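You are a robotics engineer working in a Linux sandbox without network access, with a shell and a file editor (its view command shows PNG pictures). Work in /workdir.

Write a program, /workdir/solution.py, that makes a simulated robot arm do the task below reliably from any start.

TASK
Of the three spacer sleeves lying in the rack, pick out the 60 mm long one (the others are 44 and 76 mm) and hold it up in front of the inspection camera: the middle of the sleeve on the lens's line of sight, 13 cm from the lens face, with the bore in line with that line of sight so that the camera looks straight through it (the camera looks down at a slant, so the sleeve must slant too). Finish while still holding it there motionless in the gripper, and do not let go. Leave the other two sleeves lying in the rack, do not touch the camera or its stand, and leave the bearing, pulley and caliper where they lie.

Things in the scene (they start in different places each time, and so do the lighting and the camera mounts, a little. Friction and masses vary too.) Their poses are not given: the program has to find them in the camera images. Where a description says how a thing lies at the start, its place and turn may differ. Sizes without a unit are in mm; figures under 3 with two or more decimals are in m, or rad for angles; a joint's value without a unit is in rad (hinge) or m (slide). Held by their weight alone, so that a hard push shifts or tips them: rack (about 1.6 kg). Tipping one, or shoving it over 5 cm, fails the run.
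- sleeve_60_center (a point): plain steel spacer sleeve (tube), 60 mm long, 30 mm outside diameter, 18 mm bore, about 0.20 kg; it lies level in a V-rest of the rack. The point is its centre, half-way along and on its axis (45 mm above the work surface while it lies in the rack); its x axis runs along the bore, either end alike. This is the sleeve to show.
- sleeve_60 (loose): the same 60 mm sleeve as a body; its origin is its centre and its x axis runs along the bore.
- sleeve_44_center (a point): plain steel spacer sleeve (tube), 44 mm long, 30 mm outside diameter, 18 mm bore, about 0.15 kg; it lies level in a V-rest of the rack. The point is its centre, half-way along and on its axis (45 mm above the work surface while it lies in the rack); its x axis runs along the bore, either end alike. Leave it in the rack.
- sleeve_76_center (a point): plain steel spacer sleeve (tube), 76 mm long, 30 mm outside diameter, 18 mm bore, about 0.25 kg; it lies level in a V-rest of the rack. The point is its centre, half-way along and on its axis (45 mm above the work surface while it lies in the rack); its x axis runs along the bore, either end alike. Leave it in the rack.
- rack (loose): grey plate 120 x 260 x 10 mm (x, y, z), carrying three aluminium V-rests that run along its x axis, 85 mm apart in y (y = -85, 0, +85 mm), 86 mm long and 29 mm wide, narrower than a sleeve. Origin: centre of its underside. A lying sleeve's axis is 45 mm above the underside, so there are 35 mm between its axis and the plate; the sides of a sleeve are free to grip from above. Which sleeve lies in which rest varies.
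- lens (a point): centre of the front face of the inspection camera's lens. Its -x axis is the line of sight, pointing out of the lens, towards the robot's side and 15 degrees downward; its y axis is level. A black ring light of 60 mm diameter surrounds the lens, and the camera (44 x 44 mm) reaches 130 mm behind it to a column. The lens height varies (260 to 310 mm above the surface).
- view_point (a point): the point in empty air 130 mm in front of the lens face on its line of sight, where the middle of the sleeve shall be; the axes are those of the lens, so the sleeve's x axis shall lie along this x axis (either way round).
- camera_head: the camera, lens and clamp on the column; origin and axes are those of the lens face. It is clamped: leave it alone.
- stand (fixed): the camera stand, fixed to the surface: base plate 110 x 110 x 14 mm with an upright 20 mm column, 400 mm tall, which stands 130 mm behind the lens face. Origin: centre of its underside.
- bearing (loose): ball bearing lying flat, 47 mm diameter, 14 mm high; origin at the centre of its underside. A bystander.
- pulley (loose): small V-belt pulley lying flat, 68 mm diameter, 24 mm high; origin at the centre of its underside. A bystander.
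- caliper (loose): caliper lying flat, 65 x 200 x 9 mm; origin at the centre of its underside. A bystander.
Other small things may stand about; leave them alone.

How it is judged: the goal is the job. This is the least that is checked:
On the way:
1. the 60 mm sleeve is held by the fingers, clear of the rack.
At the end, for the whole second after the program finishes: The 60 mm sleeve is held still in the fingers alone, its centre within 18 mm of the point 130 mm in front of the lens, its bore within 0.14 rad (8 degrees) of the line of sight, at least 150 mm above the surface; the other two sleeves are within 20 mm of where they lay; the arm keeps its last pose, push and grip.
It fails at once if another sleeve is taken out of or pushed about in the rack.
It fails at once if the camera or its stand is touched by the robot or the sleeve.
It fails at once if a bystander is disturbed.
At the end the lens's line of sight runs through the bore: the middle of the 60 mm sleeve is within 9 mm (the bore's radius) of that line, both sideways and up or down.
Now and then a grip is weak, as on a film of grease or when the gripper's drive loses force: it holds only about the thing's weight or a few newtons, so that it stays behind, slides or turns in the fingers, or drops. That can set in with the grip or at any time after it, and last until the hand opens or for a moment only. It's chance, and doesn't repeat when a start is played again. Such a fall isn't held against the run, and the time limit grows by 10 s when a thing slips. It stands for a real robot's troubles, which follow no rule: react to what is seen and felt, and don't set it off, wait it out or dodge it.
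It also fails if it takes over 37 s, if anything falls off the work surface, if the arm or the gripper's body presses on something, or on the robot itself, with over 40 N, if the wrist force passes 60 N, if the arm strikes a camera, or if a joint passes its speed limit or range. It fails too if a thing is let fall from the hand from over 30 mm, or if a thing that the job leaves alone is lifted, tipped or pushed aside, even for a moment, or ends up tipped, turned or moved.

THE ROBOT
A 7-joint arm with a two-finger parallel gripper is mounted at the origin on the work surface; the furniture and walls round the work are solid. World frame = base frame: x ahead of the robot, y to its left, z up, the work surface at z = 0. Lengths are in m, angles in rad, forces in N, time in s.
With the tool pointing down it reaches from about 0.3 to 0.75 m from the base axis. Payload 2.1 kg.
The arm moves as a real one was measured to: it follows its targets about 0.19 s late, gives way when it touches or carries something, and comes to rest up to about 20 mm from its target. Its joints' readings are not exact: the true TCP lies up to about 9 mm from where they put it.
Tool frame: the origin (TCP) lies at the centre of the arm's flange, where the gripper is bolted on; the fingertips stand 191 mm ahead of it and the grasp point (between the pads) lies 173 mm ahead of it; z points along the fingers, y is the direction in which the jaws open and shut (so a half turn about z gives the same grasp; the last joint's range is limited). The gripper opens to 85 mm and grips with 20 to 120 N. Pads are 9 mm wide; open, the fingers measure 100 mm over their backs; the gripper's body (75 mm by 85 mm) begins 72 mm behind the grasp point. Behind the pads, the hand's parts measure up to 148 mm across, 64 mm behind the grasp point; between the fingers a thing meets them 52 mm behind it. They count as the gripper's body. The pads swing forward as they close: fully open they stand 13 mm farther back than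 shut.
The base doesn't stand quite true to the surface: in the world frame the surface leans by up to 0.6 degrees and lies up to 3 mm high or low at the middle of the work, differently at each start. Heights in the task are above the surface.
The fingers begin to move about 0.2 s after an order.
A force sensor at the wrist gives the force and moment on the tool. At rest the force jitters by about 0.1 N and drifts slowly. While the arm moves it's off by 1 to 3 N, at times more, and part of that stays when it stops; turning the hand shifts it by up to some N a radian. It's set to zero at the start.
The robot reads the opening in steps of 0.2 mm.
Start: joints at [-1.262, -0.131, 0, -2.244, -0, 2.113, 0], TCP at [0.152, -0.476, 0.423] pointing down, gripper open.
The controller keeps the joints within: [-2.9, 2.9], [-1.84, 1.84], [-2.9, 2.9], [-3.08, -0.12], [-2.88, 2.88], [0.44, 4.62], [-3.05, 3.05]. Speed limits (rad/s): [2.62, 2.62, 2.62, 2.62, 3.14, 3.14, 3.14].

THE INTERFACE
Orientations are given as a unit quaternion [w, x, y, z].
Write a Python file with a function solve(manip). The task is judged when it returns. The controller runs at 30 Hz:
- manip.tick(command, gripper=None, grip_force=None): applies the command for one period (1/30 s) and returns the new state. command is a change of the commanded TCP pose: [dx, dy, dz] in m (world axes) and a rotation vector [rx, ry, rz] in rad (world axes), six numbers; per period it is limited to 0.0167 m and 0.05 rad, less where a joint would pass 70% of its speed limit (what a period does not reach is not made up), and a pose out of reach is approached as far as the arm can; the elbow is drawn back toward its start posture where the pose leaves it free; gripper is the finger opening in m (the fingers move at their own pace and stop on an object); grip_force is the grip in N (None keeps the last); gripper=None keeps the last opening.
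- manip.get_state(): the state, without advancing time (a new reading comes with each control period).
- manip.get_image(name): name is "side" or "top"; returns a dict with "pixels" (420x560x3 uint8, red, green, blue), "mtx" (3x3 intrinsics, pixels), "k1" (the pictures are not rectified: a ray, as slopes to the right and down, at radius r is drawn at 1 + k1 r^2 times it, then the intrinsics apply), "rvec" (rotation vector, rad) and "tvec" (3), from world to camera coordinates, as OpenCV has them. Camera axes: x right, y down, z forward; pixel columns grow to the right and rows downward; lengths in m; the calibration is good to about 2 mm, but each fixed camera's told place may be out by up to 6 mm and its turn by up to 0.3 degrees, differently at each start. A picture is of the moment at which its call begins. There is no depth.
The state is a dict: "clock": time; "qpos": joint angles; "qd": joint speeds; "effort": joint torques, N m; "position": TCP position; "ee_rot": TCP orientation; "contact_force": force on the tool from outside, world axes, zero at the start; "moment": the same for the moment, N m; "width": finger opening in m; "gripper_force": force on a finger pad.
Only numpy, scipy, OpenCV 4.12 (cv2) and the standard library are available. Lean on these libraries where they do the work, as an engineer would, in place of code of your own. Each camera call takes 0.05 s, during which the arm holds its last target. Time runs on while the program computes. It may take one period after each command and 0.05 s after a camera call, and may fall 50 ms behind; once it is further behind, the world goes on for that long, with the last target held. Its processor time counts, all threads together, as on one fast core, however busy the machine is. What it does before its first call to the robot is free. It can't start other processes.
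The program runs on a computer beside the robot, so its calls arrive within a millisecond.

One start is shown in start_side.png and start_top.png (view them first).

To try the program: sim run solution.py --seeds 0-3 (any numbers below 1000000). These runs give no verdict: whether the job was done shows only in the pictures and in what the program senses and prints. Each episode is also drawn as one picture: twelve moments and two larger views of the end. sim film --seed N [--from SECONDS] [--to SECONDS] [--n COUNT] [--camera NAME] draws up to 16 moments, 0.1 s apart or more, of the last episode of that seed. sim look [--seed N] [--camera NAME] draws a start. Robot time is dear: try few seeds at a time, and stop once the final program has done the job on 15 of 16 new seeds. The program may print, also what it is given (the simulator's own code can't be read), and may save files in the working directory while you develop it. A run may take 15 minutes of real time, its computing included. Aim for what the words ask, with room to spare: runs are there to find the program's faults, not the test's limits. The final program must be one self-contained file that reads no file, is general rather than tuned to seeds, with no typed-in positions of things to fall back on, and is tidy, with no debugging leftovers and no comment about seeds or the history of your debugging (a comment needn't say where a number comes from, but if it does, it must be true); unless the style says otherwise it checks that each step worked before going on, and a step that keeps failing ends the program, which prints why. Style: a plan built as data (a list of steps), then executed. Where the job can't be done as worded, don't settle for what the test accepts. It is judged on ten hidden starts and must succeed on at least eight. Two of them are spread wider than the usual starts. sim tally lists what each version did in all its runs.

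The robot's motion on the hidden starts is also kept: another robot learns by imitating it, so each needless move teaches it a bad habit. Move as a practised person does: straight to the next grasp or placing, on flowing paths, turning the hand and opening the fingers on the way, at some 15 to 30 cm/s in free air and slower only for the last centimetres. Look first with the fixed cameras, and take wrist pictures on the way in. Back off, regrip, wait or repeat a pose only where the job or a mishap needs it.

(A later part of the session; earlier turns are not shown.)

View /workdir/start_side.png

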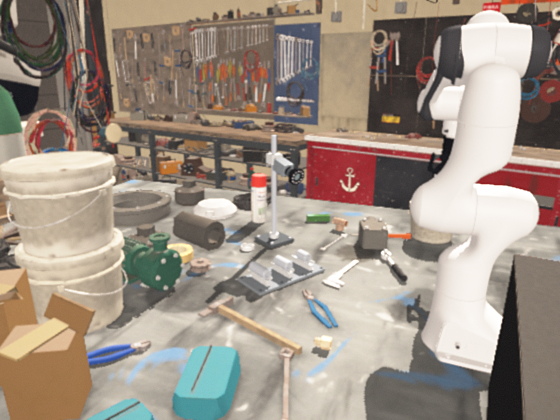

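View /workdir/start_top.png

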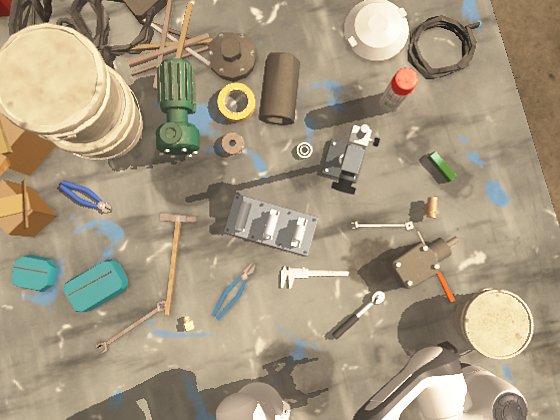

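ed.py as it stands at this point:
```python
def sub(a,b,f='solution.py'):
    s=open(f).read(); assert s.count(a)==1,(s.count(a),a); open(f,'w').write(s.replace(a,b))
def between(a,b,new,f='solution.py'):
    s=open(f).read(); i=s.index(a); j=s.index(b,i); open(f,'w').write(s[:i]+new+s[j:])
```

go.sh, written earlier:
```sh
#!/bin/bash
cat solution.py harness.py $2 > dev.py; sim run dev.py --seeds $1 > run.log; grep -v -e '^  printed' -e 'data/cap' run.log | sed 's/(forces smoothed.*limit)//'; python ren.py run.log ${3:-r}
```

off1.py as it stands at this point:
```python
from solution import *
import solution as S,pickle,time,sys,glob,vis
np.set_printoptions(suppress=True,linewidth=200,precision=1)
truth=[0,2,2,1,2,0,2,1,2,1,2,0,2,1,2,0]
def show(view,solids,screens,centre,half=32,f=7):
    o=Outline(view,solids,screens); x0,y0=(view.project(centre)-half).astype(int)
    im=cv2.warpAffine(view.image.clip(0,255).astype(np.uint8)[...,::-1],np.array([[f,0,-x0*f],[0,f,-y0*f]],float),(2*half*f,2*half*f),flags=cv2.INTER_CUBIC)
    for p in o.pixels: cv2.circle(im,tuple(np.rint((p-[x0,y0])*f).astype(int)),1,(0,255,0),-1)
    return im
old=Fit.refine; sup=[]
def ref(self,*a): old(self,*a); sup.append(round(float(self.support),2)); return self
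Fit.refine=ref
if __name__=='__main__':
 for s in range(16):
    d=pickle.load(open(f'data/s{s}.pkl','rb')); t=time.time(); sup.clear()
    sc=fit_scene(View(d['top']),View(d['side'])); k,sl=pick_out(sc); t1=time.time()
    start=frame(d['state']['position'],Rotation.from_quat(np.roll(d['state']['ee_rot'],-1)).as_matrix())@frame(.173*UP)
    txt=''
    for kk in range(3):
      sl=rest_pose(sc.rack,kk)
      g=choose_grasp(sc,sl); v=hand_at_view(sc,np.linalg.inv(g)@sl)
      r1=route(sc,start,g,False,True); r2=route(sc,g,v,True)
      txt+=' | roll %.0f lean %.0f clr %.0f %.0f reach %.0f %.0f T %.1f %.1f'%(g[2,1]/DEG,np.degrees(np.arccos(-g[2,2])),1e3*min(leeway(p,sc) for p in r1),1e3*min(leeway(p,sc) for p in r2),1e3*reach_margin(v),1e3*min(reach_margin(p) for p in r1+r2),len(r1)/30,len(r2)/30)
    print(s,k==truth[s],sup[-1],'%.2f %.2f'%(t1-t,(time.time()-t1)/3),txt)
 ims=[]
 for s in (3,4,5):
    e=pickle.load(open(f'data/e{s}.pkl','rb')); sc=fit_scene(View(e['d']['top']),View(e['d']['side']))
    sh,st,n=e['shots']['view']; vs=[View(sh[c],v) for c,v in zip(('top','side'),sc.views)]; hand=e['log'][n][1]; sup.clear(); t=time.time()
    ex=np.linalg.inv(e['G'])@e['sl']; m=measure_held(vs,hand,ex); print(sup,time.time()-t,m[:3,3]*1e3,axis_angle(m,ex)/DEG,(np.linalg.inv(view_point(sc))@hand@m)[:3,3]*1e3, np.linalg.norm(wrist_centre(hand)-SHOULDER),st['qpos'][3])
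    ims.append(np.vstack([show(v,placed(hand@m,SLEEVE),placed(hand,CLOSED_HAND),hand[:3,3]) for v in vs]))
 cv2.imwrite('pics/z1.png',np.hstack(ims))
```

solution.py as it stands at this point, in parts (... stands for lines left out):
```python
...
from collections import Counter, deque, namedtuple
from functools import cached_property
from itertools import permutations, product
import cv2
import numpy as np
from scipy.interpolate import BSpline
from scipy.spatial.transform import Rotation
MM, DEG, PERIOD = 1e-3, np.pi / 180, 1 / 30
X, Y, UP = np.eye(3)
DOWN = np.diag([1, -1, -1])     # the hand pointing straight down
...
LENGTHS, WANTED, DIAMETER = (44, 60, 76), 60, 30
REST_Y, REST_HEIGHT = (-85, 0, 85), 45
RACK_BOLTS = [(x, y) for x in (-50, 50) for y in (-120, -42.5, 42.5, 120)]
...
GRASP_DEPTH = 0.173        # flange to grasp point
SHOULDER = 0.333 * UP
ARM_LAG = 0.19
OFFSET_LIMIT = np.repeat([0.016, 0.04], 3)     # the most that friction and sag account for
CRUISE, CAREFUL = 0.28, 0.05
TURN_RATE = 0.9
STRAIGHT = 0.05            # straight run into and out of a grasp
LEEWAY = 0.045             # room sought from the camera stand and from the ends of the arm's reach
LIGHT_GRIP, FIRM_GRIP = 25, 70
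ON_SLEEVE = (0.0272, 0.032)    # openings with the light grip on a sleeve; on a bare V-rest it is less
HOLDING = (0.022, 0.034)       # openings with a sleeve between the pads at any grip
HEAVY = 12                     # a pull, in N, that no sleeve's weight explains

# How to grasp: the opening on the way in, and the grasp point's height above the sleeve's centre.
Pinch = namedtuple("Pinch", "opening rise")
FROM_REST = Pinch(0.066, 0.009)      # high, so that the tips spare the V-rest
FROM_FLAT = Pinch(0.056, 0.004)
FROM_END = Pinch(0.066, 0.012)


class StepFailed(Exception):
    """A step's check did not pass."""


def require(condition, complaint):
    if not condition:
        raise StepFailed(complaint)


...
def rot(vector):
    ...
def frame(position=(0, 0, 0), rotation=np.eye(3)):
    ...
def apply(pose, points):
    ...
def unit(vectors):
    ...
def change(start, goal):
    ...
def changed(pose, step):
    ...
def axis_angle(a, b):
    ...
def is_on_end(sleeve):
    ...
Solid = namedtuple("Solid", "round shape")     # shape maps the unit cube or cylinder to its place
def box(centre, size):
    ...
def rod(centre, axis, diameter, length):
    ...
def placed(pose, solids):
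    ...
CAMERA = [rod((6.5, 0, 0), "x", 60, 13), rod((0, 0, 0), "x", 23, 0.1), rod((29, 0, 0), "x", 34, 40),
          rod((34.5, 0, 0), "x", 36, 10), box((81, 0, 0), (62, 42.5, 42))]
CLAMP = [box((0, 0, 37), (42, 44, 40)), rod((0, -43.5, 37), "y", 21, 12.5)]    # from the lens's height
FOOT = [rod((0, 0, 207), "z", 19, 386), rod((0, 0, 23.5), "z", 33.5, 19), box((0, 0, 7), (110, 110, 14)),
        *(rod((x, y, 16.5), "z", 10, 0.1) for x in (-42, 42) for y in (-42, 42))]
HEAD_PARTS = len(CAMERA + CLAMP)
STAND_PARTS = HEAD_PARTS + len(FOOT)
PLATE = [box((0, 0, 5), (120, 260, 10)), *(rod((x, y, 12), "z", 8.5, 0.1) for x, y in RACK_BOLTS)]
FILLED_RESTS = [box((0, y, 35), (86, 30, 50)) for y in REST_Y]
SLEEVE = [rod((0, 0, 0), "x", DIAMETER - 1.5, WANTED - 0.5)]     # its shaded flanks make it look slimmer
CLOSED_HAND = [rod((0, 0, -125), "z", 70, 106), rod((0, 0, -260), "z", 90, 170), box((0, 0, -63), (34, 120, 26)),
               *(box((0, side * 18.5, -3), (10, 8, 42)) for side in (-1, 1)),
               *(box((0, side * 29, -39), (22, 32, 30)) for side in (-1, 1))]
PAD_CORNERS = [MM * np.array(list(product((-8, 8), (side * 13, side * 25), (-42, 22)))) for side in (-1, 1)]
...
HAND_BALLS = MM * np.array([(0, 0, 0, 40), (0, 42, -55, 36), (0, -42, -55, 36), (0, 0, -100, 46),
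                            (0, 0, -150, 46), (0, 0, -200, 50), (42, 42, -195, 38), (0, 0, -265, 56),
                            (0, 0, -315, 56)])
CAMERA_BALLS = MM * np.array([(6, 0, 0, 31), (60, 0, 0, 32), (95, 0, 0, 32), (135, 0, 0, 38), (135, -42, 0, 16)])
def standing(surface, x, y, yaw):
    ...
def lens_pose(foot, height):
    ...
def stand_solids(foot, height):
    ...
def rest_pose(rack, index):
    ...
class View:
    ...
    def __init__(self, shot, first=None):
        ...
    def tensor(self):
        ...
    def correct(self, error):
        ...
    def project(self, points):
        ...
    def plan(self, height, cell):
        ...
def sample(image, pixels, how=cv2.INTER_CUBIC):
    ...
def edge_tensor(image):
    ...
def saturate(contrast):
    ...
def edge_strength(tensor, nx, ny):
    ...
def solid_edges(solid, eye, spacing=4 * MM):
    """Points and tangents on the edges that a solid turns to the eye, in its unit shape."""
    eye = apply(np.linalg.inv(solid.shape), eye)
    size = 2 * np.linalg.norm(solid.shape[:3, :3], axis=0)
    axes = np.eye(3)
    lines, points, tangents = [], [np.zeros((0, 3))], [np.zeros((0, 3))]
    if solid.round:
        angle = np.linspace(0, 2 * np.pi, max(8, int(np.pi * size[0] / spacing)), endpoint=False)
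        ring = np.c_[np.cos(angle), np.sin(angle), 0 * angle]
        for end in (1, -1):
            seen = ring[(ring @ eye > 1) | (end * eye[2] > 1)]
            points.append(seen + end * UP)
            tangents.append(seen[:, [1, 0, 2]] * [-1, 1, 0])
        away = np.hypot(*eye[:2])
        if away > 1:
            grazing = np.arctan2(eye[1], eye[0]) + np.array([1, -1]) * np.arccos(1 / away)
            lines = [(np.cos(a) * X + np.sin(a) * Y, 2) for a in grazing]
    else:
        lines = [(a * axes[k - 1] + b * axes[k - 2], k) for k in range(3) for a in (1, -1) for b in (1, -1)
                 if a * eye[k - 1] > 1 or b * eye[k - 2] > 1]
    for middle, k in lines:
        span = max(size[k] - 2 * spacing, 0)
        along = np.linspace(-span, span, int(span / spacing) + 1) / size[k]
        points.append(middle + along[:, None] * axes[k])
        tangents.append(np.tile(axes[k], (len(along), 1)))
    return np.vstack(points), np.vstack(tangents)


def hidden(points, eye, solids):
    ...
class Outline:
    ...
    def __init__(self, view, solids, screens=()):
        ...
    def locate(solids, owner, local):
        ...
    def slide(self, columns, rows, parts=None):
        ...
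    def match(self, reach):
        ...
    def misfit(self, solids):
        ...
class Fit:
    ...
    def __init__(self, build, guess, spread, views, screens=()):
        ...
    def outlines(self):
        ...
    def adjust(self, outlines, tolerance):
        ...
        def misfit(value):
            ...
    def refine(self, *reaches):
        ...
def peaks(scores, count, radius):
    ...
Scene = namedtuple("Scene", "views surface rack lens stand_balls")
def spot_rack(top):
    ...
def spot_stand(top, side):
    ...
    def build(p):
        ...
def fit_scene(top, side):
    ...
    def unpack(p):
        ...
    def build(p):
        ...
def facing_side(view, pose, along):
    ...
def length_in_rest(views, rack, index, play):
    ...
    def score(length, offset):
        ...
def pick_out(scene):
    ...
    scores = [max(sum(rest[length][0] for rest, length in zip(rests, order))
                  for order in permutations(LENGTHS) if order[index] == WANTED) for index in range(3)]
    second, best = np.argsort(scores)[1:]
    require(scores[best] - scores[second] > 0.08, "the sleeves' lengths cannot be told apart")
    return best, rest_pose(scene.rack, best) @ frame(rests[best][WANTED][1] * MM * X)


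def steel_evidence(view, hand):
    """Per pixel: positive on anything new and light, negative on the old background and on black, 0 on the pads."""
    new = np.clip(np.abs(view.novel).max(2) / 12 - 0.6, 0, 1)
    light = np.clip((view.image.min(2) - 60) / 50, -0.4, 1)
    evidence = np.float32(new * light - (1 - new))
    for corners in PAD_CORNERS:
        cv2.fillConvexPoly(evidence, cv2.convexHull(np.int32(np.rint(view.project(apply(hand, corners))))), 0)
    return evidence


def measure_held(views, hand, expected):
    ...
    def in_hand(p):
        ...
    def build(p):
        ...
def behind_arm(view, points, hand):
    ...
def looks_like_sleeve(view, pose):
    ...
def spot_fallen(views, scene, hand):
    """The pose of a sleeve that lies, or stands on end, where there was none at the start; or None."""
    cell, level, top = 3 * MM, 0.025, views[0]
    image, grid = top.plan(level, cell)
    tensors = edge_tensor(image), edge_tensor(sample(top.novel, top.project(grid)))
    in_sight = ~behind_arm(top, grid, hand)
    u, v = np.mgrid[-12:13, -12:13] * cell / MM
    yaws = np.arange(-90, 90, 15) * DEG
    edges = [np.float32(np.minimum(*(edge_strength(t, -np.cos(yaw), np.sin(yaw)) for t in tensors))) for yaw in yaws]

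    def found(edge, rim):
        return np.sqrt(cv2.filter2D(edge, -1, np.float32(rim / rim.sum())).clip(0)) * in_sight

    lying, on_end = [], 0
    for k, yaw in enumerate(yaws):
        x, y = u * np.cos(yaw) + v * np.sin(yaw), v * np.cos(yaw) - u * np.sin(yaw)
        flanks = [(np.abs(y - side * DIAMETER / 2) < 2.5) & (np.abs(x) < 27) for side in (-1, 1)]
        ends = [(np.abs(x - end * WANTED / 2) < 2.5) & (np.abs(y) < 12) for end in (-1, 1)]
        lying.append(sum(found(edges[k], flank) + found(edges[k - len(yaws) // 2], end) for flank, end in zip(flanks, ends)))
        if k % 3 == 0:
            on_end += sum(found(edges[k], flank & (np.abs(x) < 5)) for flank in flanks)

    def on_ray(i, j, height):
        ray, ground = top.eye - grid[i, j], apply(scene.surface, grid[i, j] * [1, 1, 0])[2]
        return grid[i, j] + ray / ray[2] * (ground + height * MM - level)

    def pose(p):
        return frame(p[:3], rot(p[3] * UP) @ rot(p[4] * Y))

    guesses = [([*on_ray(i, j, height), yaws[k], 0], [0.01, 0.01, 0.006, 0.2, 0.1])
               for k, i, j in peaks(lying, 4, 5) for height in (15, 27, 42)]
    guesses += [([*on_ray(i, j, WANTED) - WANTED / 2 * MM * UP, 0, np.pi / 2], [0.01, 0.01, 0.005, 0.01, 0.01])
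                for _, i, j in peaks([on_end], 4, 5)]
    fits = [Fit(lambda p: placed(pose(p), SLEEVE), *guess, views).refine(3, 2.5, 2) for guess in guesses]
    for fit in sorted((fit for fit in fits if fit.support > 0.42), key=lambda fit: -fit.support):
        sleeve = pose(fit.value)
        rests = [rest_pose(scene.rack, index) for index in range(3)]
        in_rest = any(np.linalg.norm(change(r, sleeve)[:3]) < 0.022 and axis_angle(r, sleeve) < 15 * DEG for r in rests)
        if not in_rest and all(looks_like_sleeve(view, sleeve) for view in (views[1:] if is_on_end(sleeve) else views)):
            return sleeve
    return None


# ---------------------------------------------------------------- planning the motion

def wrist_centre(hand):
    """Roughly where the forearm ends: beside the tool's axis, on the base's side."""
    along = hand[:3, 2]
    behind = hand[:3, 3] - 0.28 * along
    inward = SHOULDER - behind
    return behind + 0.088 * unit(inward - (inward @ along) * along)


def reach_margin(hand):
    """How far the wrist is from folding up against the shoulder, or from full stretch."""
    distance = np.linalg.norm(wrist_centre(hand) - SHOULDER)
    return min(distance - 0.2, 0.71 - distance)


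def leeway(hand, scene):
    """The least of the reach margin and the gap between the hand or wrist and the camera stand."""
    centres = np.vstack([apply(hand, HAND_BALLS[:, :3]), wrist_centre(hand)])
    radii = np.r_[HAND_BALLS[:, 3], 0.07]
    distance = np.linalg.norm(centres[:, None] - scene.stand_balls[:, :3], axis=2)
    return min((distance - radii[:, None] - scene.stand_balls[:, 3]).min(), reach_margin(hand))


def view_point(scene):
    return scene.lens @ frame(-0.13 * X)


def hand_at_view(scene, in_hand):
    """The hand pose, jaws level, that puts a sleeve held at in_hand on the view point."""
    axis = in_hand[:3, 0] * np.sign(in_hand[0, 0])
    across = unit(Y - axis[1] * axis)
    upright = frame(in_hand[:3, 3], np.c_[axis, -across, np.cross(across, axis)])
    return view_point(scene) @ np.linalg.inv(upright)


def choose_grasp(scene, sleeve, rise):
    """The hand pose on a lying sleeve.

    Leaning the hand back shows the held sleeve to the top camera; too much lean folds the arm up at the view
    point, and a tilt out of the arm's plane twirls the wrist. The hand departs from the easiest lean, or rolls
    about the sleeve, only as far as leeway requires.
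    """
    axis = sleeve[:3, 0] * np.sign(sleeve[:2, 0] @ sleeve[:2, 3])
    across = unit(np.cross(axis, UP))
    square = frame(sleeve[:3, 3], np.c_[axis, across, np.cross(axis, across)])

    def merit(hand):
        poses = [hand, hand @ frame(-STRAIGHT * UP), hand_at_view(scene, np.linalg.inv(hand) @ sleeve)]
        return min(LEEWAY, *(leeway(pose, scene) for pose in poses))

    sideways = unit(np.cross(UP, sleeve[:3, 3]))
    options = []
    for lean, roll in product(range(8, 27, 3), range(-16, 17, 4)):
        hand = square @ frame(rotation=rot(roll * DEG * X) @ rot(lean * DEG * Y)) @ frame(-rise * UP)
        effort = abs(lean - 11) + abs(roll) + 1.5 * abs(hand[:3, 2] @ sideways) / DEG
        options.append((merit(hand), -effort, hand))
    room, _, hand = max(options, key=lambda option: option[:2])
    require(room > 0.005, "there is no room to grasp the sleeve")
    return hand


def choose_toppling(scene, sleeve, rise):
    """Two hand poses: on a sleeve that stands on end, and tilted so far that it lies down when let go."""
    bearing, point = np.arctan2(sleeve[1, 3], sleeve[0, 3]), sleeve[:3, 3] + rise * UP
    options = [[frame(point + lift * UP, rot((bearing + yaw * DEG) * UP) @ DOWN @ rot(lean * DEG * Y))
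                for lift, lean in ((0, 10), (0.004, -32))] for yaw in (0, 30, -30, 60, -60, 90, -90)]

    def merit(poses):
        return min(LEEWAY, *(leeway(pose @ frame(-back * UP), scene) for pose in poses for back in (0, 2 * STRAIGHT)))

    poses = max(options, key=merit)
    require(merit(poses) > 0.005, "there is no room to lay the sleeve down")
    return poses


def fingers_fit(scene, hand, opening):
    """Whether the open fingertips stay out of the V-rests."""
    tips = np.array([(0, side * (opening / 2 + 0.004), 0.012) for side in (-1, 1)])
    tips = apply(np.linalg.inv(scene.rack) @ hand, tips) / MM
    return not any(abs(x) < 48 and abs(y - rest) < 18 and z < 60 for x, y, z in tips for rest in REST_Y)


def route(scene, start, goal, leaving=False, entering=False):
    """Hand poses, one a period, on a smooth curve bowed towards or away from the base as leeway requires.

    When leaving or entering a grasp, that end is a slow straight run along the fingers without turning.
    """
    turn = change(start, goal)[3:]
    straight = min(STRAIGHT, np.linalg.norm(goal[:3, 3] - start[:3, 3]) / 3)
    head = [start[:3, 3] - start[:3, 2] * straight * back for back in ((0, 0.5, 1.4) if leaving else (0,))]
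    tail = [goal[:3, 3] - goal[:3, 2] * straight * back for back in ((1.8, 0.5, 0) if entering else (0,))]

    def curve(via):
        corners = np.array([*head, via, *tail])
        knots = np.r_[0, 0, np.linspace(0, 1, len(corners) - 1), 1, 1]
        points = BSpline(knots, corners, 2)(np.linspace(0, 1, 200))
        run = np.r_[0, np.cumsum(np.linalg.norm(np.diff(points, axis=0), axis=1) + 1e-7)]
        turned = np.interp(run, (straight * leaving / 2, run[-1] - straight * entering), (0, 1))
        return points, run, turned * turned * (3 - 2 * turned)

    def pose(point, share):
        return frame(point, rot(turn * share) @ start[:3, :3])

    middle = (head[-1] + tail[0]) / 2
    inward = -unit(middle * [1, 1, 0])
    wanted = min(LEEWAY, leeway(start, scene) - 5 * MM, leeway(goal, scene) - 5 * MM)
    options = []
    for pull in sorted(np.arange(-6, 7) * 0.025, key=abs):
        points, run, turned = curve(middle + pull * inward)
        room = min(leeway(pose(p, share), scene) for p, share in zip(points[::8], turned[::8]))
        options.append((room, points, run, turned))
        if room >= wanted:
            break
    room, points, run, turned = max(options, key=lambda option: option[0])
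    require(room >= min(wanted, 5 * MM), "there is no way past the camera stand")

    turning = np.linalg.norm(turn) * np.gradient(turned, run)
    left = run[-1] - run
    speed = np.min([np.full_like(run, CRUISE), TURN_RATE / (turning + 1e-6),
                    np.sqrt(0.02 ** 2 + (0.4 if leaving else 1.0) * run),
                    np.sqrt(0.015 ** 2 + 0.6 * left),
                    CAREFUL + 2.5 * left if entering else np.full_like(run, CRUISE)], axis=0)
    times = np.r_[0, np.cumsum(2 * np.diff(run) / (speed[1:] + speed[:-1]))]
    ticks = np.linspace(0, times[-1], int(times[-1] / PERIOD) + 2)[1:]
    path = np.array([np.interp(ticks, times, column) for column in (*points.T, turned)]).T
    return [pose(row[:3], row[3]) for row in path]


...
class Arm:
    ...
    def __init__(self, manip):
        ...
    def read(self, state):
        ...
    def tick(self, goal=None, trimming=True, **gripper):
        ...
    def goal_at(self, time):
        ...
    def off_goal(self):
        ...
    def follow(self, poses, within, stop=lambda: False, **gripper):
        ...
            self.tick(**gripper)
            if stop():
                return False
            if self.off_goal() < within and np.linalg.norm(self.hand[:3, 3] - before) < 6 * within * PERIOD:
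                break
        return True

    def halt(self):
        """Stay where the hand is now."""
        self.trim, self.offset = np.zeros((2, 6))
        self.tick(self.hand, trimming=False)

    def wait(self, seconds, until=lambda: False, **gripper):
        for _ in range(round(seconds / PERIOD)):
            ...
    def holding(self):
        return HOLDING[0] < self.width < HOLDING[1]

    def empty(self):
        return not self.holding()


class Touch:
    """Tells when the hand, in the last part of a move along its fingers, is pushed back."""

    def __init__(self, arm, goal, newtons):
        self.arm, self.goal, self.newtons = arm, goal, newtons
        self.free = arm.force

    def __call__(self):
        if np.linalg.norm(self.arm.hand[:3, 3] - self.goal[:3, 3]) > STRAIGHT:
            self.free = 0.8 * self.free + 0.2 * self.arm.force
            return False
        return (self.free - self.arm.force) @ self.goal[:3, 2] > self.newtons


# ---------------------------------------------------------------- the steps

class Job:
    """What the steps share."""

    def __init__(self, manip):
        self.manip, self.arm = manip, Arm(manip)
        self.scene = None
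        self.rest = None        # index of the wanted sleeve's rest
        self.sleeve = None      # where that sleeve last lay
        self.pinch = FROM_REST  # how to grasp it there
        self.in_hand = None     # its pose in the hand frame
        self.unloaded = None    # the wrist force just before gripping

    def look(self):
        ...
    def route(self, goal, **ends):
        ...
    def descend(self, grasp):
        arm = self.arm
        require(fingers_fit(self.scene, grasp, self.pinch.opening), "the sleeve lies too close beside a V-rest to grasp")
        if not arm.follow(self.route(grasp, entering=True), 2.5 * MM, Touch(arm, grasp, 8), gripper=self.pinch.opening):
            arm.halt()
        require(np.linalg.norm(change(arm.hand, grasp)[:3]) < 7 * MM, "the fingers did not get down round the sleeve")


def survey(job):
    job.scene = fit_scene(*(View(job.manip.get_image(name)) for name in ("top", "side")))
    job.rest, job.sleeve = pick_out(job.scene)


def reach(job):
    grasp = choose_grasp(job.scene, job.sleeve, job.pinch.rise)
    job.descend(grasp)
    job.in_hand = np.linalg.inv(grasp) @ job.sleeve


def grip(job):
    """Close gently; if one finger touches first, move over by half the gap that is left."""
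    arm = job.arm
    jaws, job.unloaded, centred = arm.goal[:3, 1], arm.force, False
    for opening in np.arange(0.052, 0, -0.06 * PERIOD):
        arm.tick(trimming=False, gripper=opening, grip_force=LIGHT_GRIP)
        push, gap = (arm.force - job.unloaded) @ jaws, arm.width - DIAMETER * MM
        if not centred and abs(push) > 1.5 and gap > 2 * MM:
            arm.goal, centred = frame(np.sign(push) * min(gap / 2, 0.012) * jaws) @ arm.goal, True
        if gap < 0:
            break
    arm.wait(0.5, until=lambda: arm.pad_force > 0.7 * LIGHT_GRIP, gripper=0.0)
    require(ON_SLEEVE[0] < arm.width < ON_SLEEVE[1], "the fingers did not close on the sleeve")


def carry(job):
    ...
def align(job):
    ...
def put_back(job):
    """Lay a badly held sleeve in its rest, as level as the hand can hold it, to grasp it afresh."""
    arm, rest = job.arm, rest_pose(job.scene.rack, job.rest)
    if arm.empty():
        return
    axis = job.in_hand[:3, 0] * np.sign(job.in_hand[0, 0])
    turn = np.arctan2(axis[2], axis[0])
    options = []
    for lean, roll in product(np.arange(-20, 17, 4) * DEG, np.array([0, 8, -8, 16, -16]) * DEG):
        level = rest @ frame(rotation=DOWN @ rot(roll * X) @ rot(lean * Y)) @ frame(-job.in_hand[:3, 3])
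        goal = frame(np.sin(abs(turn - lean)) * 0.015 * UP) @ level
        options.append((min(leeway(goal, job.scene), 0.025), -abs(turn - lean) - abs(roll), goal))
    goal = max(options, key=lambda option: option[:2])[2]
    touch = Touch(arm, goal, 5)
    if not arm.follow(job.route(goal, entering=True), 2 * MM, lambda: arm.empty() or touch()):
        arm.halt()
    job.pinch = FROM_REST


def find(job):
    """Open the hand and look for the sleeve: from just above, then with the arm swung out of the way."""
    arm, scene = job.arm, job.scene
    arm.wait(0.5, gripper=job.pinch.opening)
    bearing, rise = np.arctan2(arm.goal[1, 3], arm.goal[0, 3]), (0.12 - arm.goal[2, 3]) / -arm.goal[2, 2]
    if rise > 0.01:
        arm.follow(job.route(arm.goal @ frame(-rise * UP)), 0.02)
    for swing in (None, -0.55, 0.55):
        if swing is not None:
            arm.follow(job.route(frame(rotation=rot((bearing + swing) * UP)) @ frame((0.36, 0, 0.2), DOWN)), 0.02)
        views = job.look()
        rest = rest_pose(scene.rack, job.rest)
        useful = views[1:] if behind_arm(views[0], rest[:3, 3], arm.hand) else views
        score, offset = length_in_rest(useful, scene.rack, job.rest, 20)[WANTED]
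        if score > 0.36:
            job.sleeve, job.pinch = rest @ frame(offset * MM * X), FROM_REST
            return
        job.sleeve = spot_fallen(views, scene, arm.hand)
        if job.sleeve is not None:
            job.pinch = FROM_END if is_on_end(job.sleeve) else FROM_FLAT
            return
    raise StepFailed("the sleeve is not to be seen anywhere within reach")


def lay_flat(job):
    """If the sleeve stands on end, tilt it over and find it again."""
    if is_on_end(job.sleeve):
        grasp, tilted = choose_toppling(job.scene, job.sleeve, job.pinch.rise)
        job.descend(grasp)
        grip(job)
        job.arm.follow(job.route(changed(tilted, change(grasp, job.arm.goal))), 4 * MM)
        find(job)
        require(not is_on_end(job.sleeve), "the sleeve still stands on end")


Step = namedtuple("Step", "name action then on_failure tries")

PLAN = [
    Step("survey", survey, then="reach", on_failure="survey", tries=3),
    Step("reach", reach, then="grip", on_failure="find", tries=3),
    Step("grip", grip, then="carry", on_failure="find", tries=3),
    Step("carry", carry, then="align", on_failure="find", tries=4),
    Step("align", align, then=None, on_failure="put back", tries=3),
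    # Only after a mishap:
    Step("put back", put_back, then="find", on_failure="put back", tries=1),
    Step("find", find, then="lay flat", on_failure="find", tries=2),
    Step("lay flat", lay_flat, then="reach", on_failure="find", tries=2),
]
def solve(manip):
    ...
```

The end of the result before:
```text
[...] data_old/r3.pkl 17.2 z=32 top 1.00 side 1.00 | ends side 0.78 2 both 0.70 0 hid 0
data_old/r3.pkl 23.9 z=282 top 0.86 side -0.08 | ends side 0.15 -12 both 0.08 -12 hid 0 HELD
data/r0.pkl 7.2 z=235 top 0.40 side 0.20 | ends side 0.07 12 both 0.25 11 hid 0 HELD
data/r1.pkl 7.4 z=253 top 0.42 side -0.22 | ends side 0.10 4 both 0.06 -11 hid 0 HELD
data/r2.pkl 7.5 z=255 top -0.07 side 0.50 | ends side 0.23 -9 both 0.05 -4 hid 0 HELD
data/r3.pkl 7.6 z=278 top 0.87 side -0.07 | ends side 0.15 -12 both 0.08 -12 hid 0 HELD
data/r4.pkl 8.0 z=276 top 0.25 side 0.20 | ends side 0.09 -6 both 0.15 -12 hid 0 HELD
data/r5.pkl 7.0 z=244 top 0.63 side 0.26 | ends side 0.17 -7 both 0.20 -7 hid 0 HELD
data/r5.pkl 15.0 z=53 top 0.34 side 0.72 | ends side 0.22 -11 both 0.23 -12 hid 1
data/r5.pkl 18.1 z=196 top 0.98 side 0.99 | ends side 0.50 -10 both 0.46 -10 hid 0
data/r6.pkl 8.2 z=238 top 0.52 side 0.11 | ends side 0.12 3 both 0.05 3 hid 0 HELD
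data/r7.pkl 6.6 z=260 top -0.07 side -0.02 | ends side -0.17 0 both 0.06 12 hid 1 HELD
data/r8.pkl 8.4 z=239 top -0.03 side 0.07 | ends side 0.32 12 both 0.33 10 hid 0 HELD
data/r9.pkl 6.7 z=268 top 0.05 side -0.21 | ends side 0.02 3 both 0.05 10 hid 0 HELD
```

```bash
cd /workdir; python - <<'E'
from ed import *
sub('''def steel_evidence''','''def still_there(view, first, sleeve):
    """Whether the shading across a sleeve's place is as it was in the first picture, shadows aside."""
    axis, centre = sleeve[:3, 0], sleeve[:3, 3]
    along, across = np.mgrid[-16:17:2, -19:20][..., None] * MM
    pixels = view.project(centre + along * axis + across * unit(np.cross(axis, view.eye - centre)))
    now, then = (np.diff(np.median(np.log(sample(v.image, pixels).mean(2).clip(0) + 20), axis=0)) for v in (view, first))
    return unit(now) @ unit(then) > 0.7


def steel_evidence''')
between('# How to grasp','\n\nclass StepFailed','''# How to grasp: the opening on the way in, the grasp point's height above the sleeve's centre, how far
# along the sleeve it may shift, and the top speed near the end.
Pinch = namedtuple("Pinch", "opening rise shifts speed")
FROM_REST = Pinch(0.066, 0.009, [0], CRUISE)      # high, so that the tips spare the V-rest
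FROM_FLAT = Pinch(0.054, 0.007, [0, 0.008, -0.008, 0.016, -0.016], 0.06)
FROM_END = Pinch(0.066, 0.012, [0], 0.06)
''')
between('def wrist_centre','def view_point','''def wrist_centre(hand):
    """Roughly where the forearm ends: beside the tool's axis, on the base's side."""
    along = hand[:3, 2]
    behind = hand[:3, 3] - 0.28 * along
    inward = SHOULDER - behind
    return behind + 0.088 * unit(inward - (inward @ along) * along)


def arm_balls(hand):
    """Balls that cover the hand, the wrist and the forearm, which bulges to the left of the wrist."""
    wrist = wrist_centre(hand)
    outward = unit(wrist * [1, 1, 0])
    left, to_elbow = np.array([-outward[1], outward[0], 0]), 0.8 * UP - 0.6 * outward
    forearm = [wrist + side * left + back * to_elbow for side in (0, 0.075) for back in (0, 0.1, 0.2)]
    return np.vstack([apply(hand, HAND_BALLS[:, :3]), forearm]), np.r_[HAND_BALLS[:, 3], [0.075] * len(forearm)]


def leeway(hand, scene):
    """The least of the arm's gap to the camera stand and its margins from folding up and from full stretch."""
    centres, radii = arm_balls(hand)
    gaps = np.linalg.norm(centres[:, None] - scene.stand_balls[:, :3], axis=2) - radii[:, None] - scene.stand_balls[:, 3]
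    stretch = np.linalg.norm(wrist_centre(hand) - SHOULDER)
    return min(gaps.min(), stretch - 0.2, 0.71 - stretch)


''')
sub("def choose_grasp(scene, sleeve, rise):","def choose_grasp(scene, sleeve, pinch, pushed):")
sub('''    about the sleeve, only as far as leeway requires.
''','''    about the sleeve, only as far as leeway requires, or towards where it was pushed on an earlier try.
''')
sub('''    square = frame(sleeve[:3, 3], np.c_[axis, across, np.cross(axis, across)])
''','''    squares = [frame(sleeve[:3, 3] + shift * axis, np.c_[axis, across, np.cross(axis, across)]) for shift in pinch.shifts]
    square = next((pose for pose in squares if fingers_fit(scene, pose, pinch.opening)), None)
    require(square is not None, "the sleeve lies too close beside a V-rest to grasp")
''')
sub("@ frame(-rise * UP)\n        effort","@ frame(-pinch.rise * UP)\n        effort")
sub("+ 1.5 * abs(hand[:3, 2] @ sideways) / DEG","+ (1.5 * abs(hand[:3, 2] @ sideways) + 4 * hand[:3, 2] @ pushed) / DEG")
sub("abs(x) < 48 and","abs(x) < 53 and")
sub("(0, side * (opening / 2 + 0.004), 0.012)","(0, side * (opening / 2 + 0.004), 0)")
sub('''        require(fingers_fit(self.scene, grasp, self.pinch.opening), "the sleeve lies too close beside a V-rest to grasp")
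''','')
sub("leaving=False, entering=False):","leaving=False, entering=0.0):")
sub("    When leaving or entering a grasp, that end is a slow straight run along the fingers without turning.\n","    When leaving or entering a grasp, that end is a slow straight run along the fingers without turning;\n    entering is the top speed for it.\n")
sub("run[-1] - straight * entering)","run[-1] - straight * bool(entering))")
sub("CAREFUL + 2.5 * left if entering else np.full_like(run, CRUISE)], axis=0)\n","""], axis=0)
    if entering:
        speed = np.min([speed, CAREFUL + 2.5 * left, entering + 2.5 * np.maximum(left - STRAIGHT, 0)], axis=0)
""")
sub("np.sqrt(0.015 ** 2 + 0.6 * left),\n                    ]","np.sqrt(0.015 ** 2 + 0.6 * left)]")
sub("job.route(goal, entering=True)","job.route(goal, entering=FROM_FLAT.speed)")
between('class Touch','# ---------------------------------------------------------------- the steps','''class Touch:
    """Tells when the hand, in the last part of a move along its fingers, is pushed back."""

    def __init__(self, arm, goal, newtons):
        self.arm, self.goal, self.newtons = arm, goal, newtons
        self.free = arm.force      # the sensor's reading in free air

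    def __call__(self):
        if np.linalg.norm(self.arm.hand[:3, 3] - self.goal[:3, 3]) > 1.5 * STRAIGHT:
            self.free = 0.8 * self.free + 0.2 * self.arm.force
        return (self.free - self.arm.force) @ self.goal[:3, 2] > self.newtons


''')
sub('''        self.tick(self.hand, trimming=False)''','''        self.tick(self.hand @ frame(-back_off * UP), trimming=False)''')
sub('''    def halt(self):
        """Stay where the hand is now."""''','''    def halt(self, back_off=0.0):
        """Stay where the hand is now, or just behind that."""''')
between('        arm = self.arm\n        if not arm.follow(self.route(grasp','def survey','''        """Go down round the sleeve; a fingertip that lands on something low may end the move a little early."""
        arm, touch = self.arm, Touch(self.arm, grasp, 7)
        free = arm.follow(self.route(grasp, entering=self.pinch.speed), 2.5 * MM, touch, gripper=self.pinch.opening)
        self.unloaded = touch.free
        short = np.linalg.norm(change(arm.hand, grasp)[:3])
        if not free:
            self.pushed = unit((arm.force - touch.free) * [1, 1, 0] + 1e-9)
            arm.halt(back_off=2 * MM)
        require(short < 7 * MM, "the fingers did not get down round the sleeve")


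''')
sub('''        self.unloaded = None    # the wrist force just before gripping
''','''        self.unloaded = None    # the force sensor's reading in free air before the grasp
        self.pushed = np.zeros(3)   # the way an obstacle pushed the hand on its way in
''')
sub("choose_grasp(job.scene, job.sleeve, job.pinch.rise)","choose_grasp(job.scene, job.sleeve, job.pinch, job.pushed)")
sub('"""Close gently; if one finger touches first, move over by half the gap that is left."""','"""Close gently. If one finger meets a sleeve in its rest first, move over by half the gap that is left."""')
sub("jaws, job.unloaded, centred = arm.goal[:3, 1], arm.force, False","jaws, before, centred = arm.goal[:3, 1], arm.force, job.pinch is not FROM_REST")
sub("(arm.force - job.unloaded) @ jaws","(arm.force - before) @ jaws")
between('        rest = rest_pose(scene.rack, job.rest)\n        useful','        job.sleeve = spot_fallen','''        if still_there(views[1], scene.views[1], job.home):
            score, offset = length_in_rest(views[1:], scene.rack, job.rest, 14)[WANTED]
            job.sleeve = rest_pose(scene.rack, job.rest) @ frame(offset * MM * X) if score > 0.3 else job.home
            job.pinch = FROM_REST
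            return
''')
sub("    job.rest, job.sleeve = pick_out(job.scene)\n","    job.rest, job.home = pick_out(job.scene)\n    job.sleeve = job.home\n")
sub("        self.sleeve = None      # where that sleeve last lay\n","        self.home = None        # where that sleeve lay at the start\n        self.sleeve = None      # where it last lay\n")
sub("[0.01, 0.01, 0.006, 0.2, 0.1])","[0.01, 0.01, 0.002 if height < 40 else 0.008, 0.2, 0.1])")
sub("for height in (15, 27, 42)]","for height in (15, 25, 42)]")
sub('on_failure="find", tries=3),\n    Step("grip"','on_failure="find", tries=2),\n    Step("grip"')
sub("for lift, lean in ((0, 10), (0.004, -32))] for yaw in (0, 30, -30, 60, -60, 90, -90)]","for lift, lean in zip((0, 0.004), leans)]\n               for yaw in (0, 30, -30, 60, -60, 90, -90) for leans in ((10, -32), (-32, 10))]")
s=open('off1.py').read().replace('choose_grasp(sc,sl)','choose_grasp(sc,sl,FROM_REST,np.zeros(3))').replace('1e3*reach_margin(v),1e3*min(reach_margin(p) for p in r1+r2)','0,0').replace('g,False,True)','g,False,CRUISE)'); s=s[:s.index(' ims=[]')]; open('off1.py','w').write(s)
E
OMP_NUM_THREADS=1 python off1.py | sed 's/reach 0 0//g'; ./go.sh 30-41
```

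```text
0 True 0.78 0.60 0.05  | roll -4 lean 17 clr 48 48  T 2.9 1.7 | roll -4 lean 11 clr 79 67  T 3.2 2.0 | roll -4 lean 11 clr 87 67  T 3.5 2.2
1 True 0.84 0.56 0.05  | roll 8 lean 13 clr 45 45  T 3.0 1.9 | roll 0 lean 11 clr 92 67  T 3.1 2.0 | roll 0 lean 11 clr 70 67  T 3.2 2.1
2 True 0.73 0.55 0.05  | roll 12 lean 14 clr 44 45  T 3.2 2.0 | roll 0 lean 11 clr 62 67  T 3.3 2.1 | roll 0 lean 11 clr 111 67  T 3.5 2.3
3 True 0.79 0.56 0.06  | roll 4 lean 12 clr 69 67  T 3.2 2.2 | roll 0 lean 11 clr 71 67  T 3.3 2.3 | roll 0 lean 11 clr 52 63  T 3.4 2.5
4 True 0.74 0.61 0.06  | roll 0 lean 11 clr 117 67  T 3.0 2.4 | roll 0 lean 11 clr 105 67  T 3.3 2.6 | roll 0 lean 11 clr 87 67  T 3.5 2.9
5 True 0.76 0.91 0.09  | roll 0 lean 11 clr 103 67  T 3.0 2.1 | roll 0 lean 11 clr 88 67  T 3.3 2.4 | roll -4 lean 12 clr 77 67  T 3.5 2.6
6 True 0.81 0.65 0.06  | roll 4 lean 12 clr 57 53  T 2.9 2.2 | roll 0 lean 11 clr 99 66  T 3.0 2.4 | roll 0 lean 11 clr 110 67  T 3.2 2.6
7 True 0.8 0.61 0.05  | roll 0 lean 11 clr 51 51  T 2.8 1.8 | roll 0 lean 11 clr 89 67  T 3.0 1.9 | roll 0 lean 11 clr 81 67  T 3.2 2.0
8 True 0.71 0.60 0.07  | roll 4 lean 12 clr 81 67  T 3.5 2.4 | roll 4 lean 12 clr 53 67  T 3.6 2.6 | roll 0 lean 11 clr 50 61  T 3.7 2.8
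9 True 0.83 0.59 0.06  | roll 12 lean 16 clr 47 48  T 3.1 2.1 | roll 0 lean 11 clr 51 67  T 3.1 2.1 | roll 0 lean 11 clr 94 67  T 3.2 2.3
10 True 0.79 0.81 0.09  | roll 0 lean 11 clr 107 66  T 2.8 2.3 | roll 0 lean 11 clr 115 66  T 3.0 2.6 | roll -4 lean 11 clr 109 66  T 3.3 2.8
11 True 0.64 0.69 0.06  | roll 0 lean 11 clr 113 67  T 3.2 2.6 | roll 0 lean 11 clr 93 67  T 3.4 2.9 | roll -4 lean 12 clr 79 67  T 3.6 3.2
12 True 0.78 0.57 0.05  | roll 0 lean 11 clr 66 50  T 2.9 2.1 | roll -4 lean 12 clr 60 50  T 3.2 2.3 | roll -4 lean 12 clr 57 50  T 3.4 2.5
13 True 0.81 0.57 0.06  | roll 0 lean 11 clr 102 65  T 3.2 2.5 | roll 0 lean 11 clr 143 66  T 3.4 2.7 | roll 0 lean 11 clr 141 67  T 3.6 3.0
14 True 0.69 0.79 0.11  | roll 8 lean 11 clr 44 45  T 3.1 2.1 | roll 4 lean 12 clr 75 66  T 3.2 2.1 | roll 4 lean 12 clr 59 52  T 3.2 2.3
15 True 0.81 0.83 0.10  | roll 0 lean 11 clr 46 46  T 3.0 2.3 | roll 0 lean 11 clr 56 54  T 3.2 2.5 | roll 0 lean 11 clr 83 62  T 3.5 2.7
seed 30: ran (10.88 s, 1.15 s of it while the program computed)
  peaks : {'wrist_N': 3.97, 'joint_speed': 0.28}
      8.2 held [ 2.8 -0.6  4.2] turn 0.9 err [ 0.3 -0.7  2.8] 0.9 deg
      9.3 held [ 2.6 -0.1  4.5] turn 0.4 err [-0.9 -1.5 -0.1] 0.6 deg
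    9.6 s: holding the 60 mm sleeve on the line of sight.
    survey@0.0 reach@0.0 grip@4.8 carry@5.5 align@8.2
seed 31: ran (10.92 s, 0.92 s of it while the program computed)
  peaks : {'wrist_N': 3.78, 'joint_speed': 0.31}
      8.1 held [ 0.2 -0.1  3.3] turn 0.6 err [-0.9  1.8  3.9] 0.6 deg
      9.4 held [-0.4 -0.2  3. ] turn 0.4 err [-4.5 -0.6 -0.8] 0.3 deg
    9.6 s: holding the 60 mm sleeve on the line of sight.
    survey@0.0 reach@0.0 grip@4.7 carry@5.4 align@8.1
seed 32: ran (11.17 s, 0.83 s of it while the program computed)
  peaks : {'wrist_N': 7.45, 'joint_speed': 0.26}
      8.5 held [-4.1 -9.9  5.6] turn 0.1 err [-6.6 10.3 -0.6] 0.1 deg
      9.7 held [-3.7 -9.6  5.2] turn 1.0 err [-0.5 -0.8 -0.1] 0.9 deg
    9.9 s: holding the 60 mm sleeve on the line of sight.
    survey@0.0 reach@0.0 grip@4.8 carry@5.4 align@8.4
seed 33: ran (10.58 s, 1.08 s of it while the program computed)
  peaks : {'wrist_N': 5.52, 'joint_speed': 0.32}
      7.8 held [-0.6 -1.8  4.4] turn 0.1 err [-2.6  4.4  2.5] 0.8 deg
      9.1 held [-1.2 -1.4  5.5] turn 0.2 err [-2.9 -1.8 -0.7] 0.4 deg
    9.3 s: holding the 60 mm sleeve on the line of sight.
    survey@0.0 reach@0.0 grip@4.7 carry@5.3 align@7.8
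seed 34: ran (10.16 s, 0.66 s of it while the program computed)
  peaks : {'wrist_N': 3.41, 'joint_speed': 0.26}
      7.4 held [0.7 3.8 5.1] turn 1.0 err [-2.6 -2.6  2.2] 1.1 deg
      8.7 held [0.1 3.7 5.1] turn 0.4 err [ 0.5 -2.2 -0.5] 0.4 deg
    8.9 s: holding the 60 mm sleeve on the line of sight.
    survey@0.0 reach@0.0 grip@4.2 carry@4.8 align@7.4
seed 35: ran (7.74 s, 0.47 s of it while the program computed)
  peaks : {'wrist_N': 3.19, 'joint_speed': 0.24}
      6.3 held [ 1.4 -0.3  6.3] turn 1.7 err [0.6 2.4 0.2] 2.0 deg
    6.4 s: holding the 60 mm sleeve on the line of sight.
    survey@0.0 reach@0.0 grip@3.6 carry@4.3 align@6.2
seed 36: ran (9.61 s, 1.11 s of it while the program computed)
  peaks : {'wrist_N': 2.52, 'joint_speed': 0.3}
      7.3 held [ 1.4 -1.5  4.7] turn 0.3 err [-1.4  3.1  4.2] 0.5 deg
      8.1 held [ 1.6 -0.7  5. ] turn 0.6 err [-0.6 -0.  -0.8] 0.6 deg
    8.3 s: holding the 60 mm sleeve on the line of sight.
    survey@0.0 reach@0.0 grip@4.0 carry@4.7 align@7.3
seed 37: ran (9.89 s, 0.56 s of it while the program computed)
  peaks : {'wrist_N': 6.69, 'joint_speed': 0.24}
      7.1 held [-1.6 -5.3  8.6] turn 1.1 err [-0.5  6.4 -2.4] 1.5 deg
      8.4 held [-0.8 -5.6  7.4] turn 0.9 err [-1.3  1.   2.8] 1.0 deg
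    8.6 s: holding the 60 mm sleeve on the line of sight.
    survey@0.0 reach@0.0 grip@3.9 carry@4.6 align@7.1
seed 38: ran (10.1 s, 0.53 s of it while the program computed)
  peaks : {'wrist_N': 5.63, 'joint_speed': 0.25}
      7.5 held [-1.2 -4.8  7.5] turn 1.4 err [-3.   5.8 -0.6] 1.6 deg
      8.6 held [-0.7 -4.6  6.9] turn 0.2 err [ 0.8 -0.2 -0.5] 0.2 deg
    8.8 s: holding the 60 mm sleeve on the line of sight.
    survey@0.0 reach@0.0 grip@4.0 carry@4.7 align@7.5
seed 39: ran (9.44 s, 0.47 s of it while the program computed)
  peaks : {'wrist_N': 3.69, 'joint_speed': 0.33}
      8.0 held [0.6 0.3 9.8] turn 0.2 err [-1.6  1.1 -1.1] 0.6 deg
    8.1 s: holding the 60 mm sleeve on the line of sight.
    survey@0.0 reach@0.0 grip@4.4 carry@5.1 align@7.9
seed 40: ran (8.86 s, 0.56 s of it while the program computed)
  peaks : {'wrist_N': 3.18, 'joint_speed': 0.26}
      6.9 held [0.1 1.8 4.1] turn 0.2 err [-0.9 -0.3  1.9] 0.3 deg
      7.4 held [0.1 2.  4.9] turn 0.1 err [-0.5 -1.6  1.6] 0.3 deg
    7.6 s: holding the 60 mm sleeve on the line of sight.
    survey@0.0 reach@0.0 grip@3.8 carry@4.4 align@6.8
seed 41: ran (8.17 s, 0.57 s of it while the program computed)
  peaks : {'wrist_N': 6.38, 'joint_speed': 0.24}
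      6.6 held [ 0.6 -0.4  5.8] turn 1.1 err [-1.9  0.8  0.2] 1.0 deg
    6.9 s: holding the 60 mm sleeve on the line of sight.
    survey@0.0 reach@0.0 grip@3.7 carry@4.4 align@6.5
seed 30 drawn, picture: /workdir/pics/film_65_30.png
seed 31 drawn, picture: /workdir/pics/film_65_31.png
seed 32 drawn, picture: /workdir/pics/film_65_32.png
seed 33 drawn, picture: /workdir/pics/film_65_33.png
seed 34 drawn, picture: /workdir/pics/film_65_34.png
seed 35 drawn, picture: /workdir/pics/film_65_35.png
seed 36 drawn, picture: /workdir/pics/film_65_36.png
seed 37 drawn, picture: /workdir/pics/film_65_37.png
seed 38 drawn, picture: /workdir/pics/film_65_38.png
seed 39 drawn, picture: /workdir/pics/film_65_39.png
seed 40 drawn, picture: /workdir/pics/film_65_40.png
seed 41 drawn, picture: /workdir/pics/film_65_41.png
12 run
```

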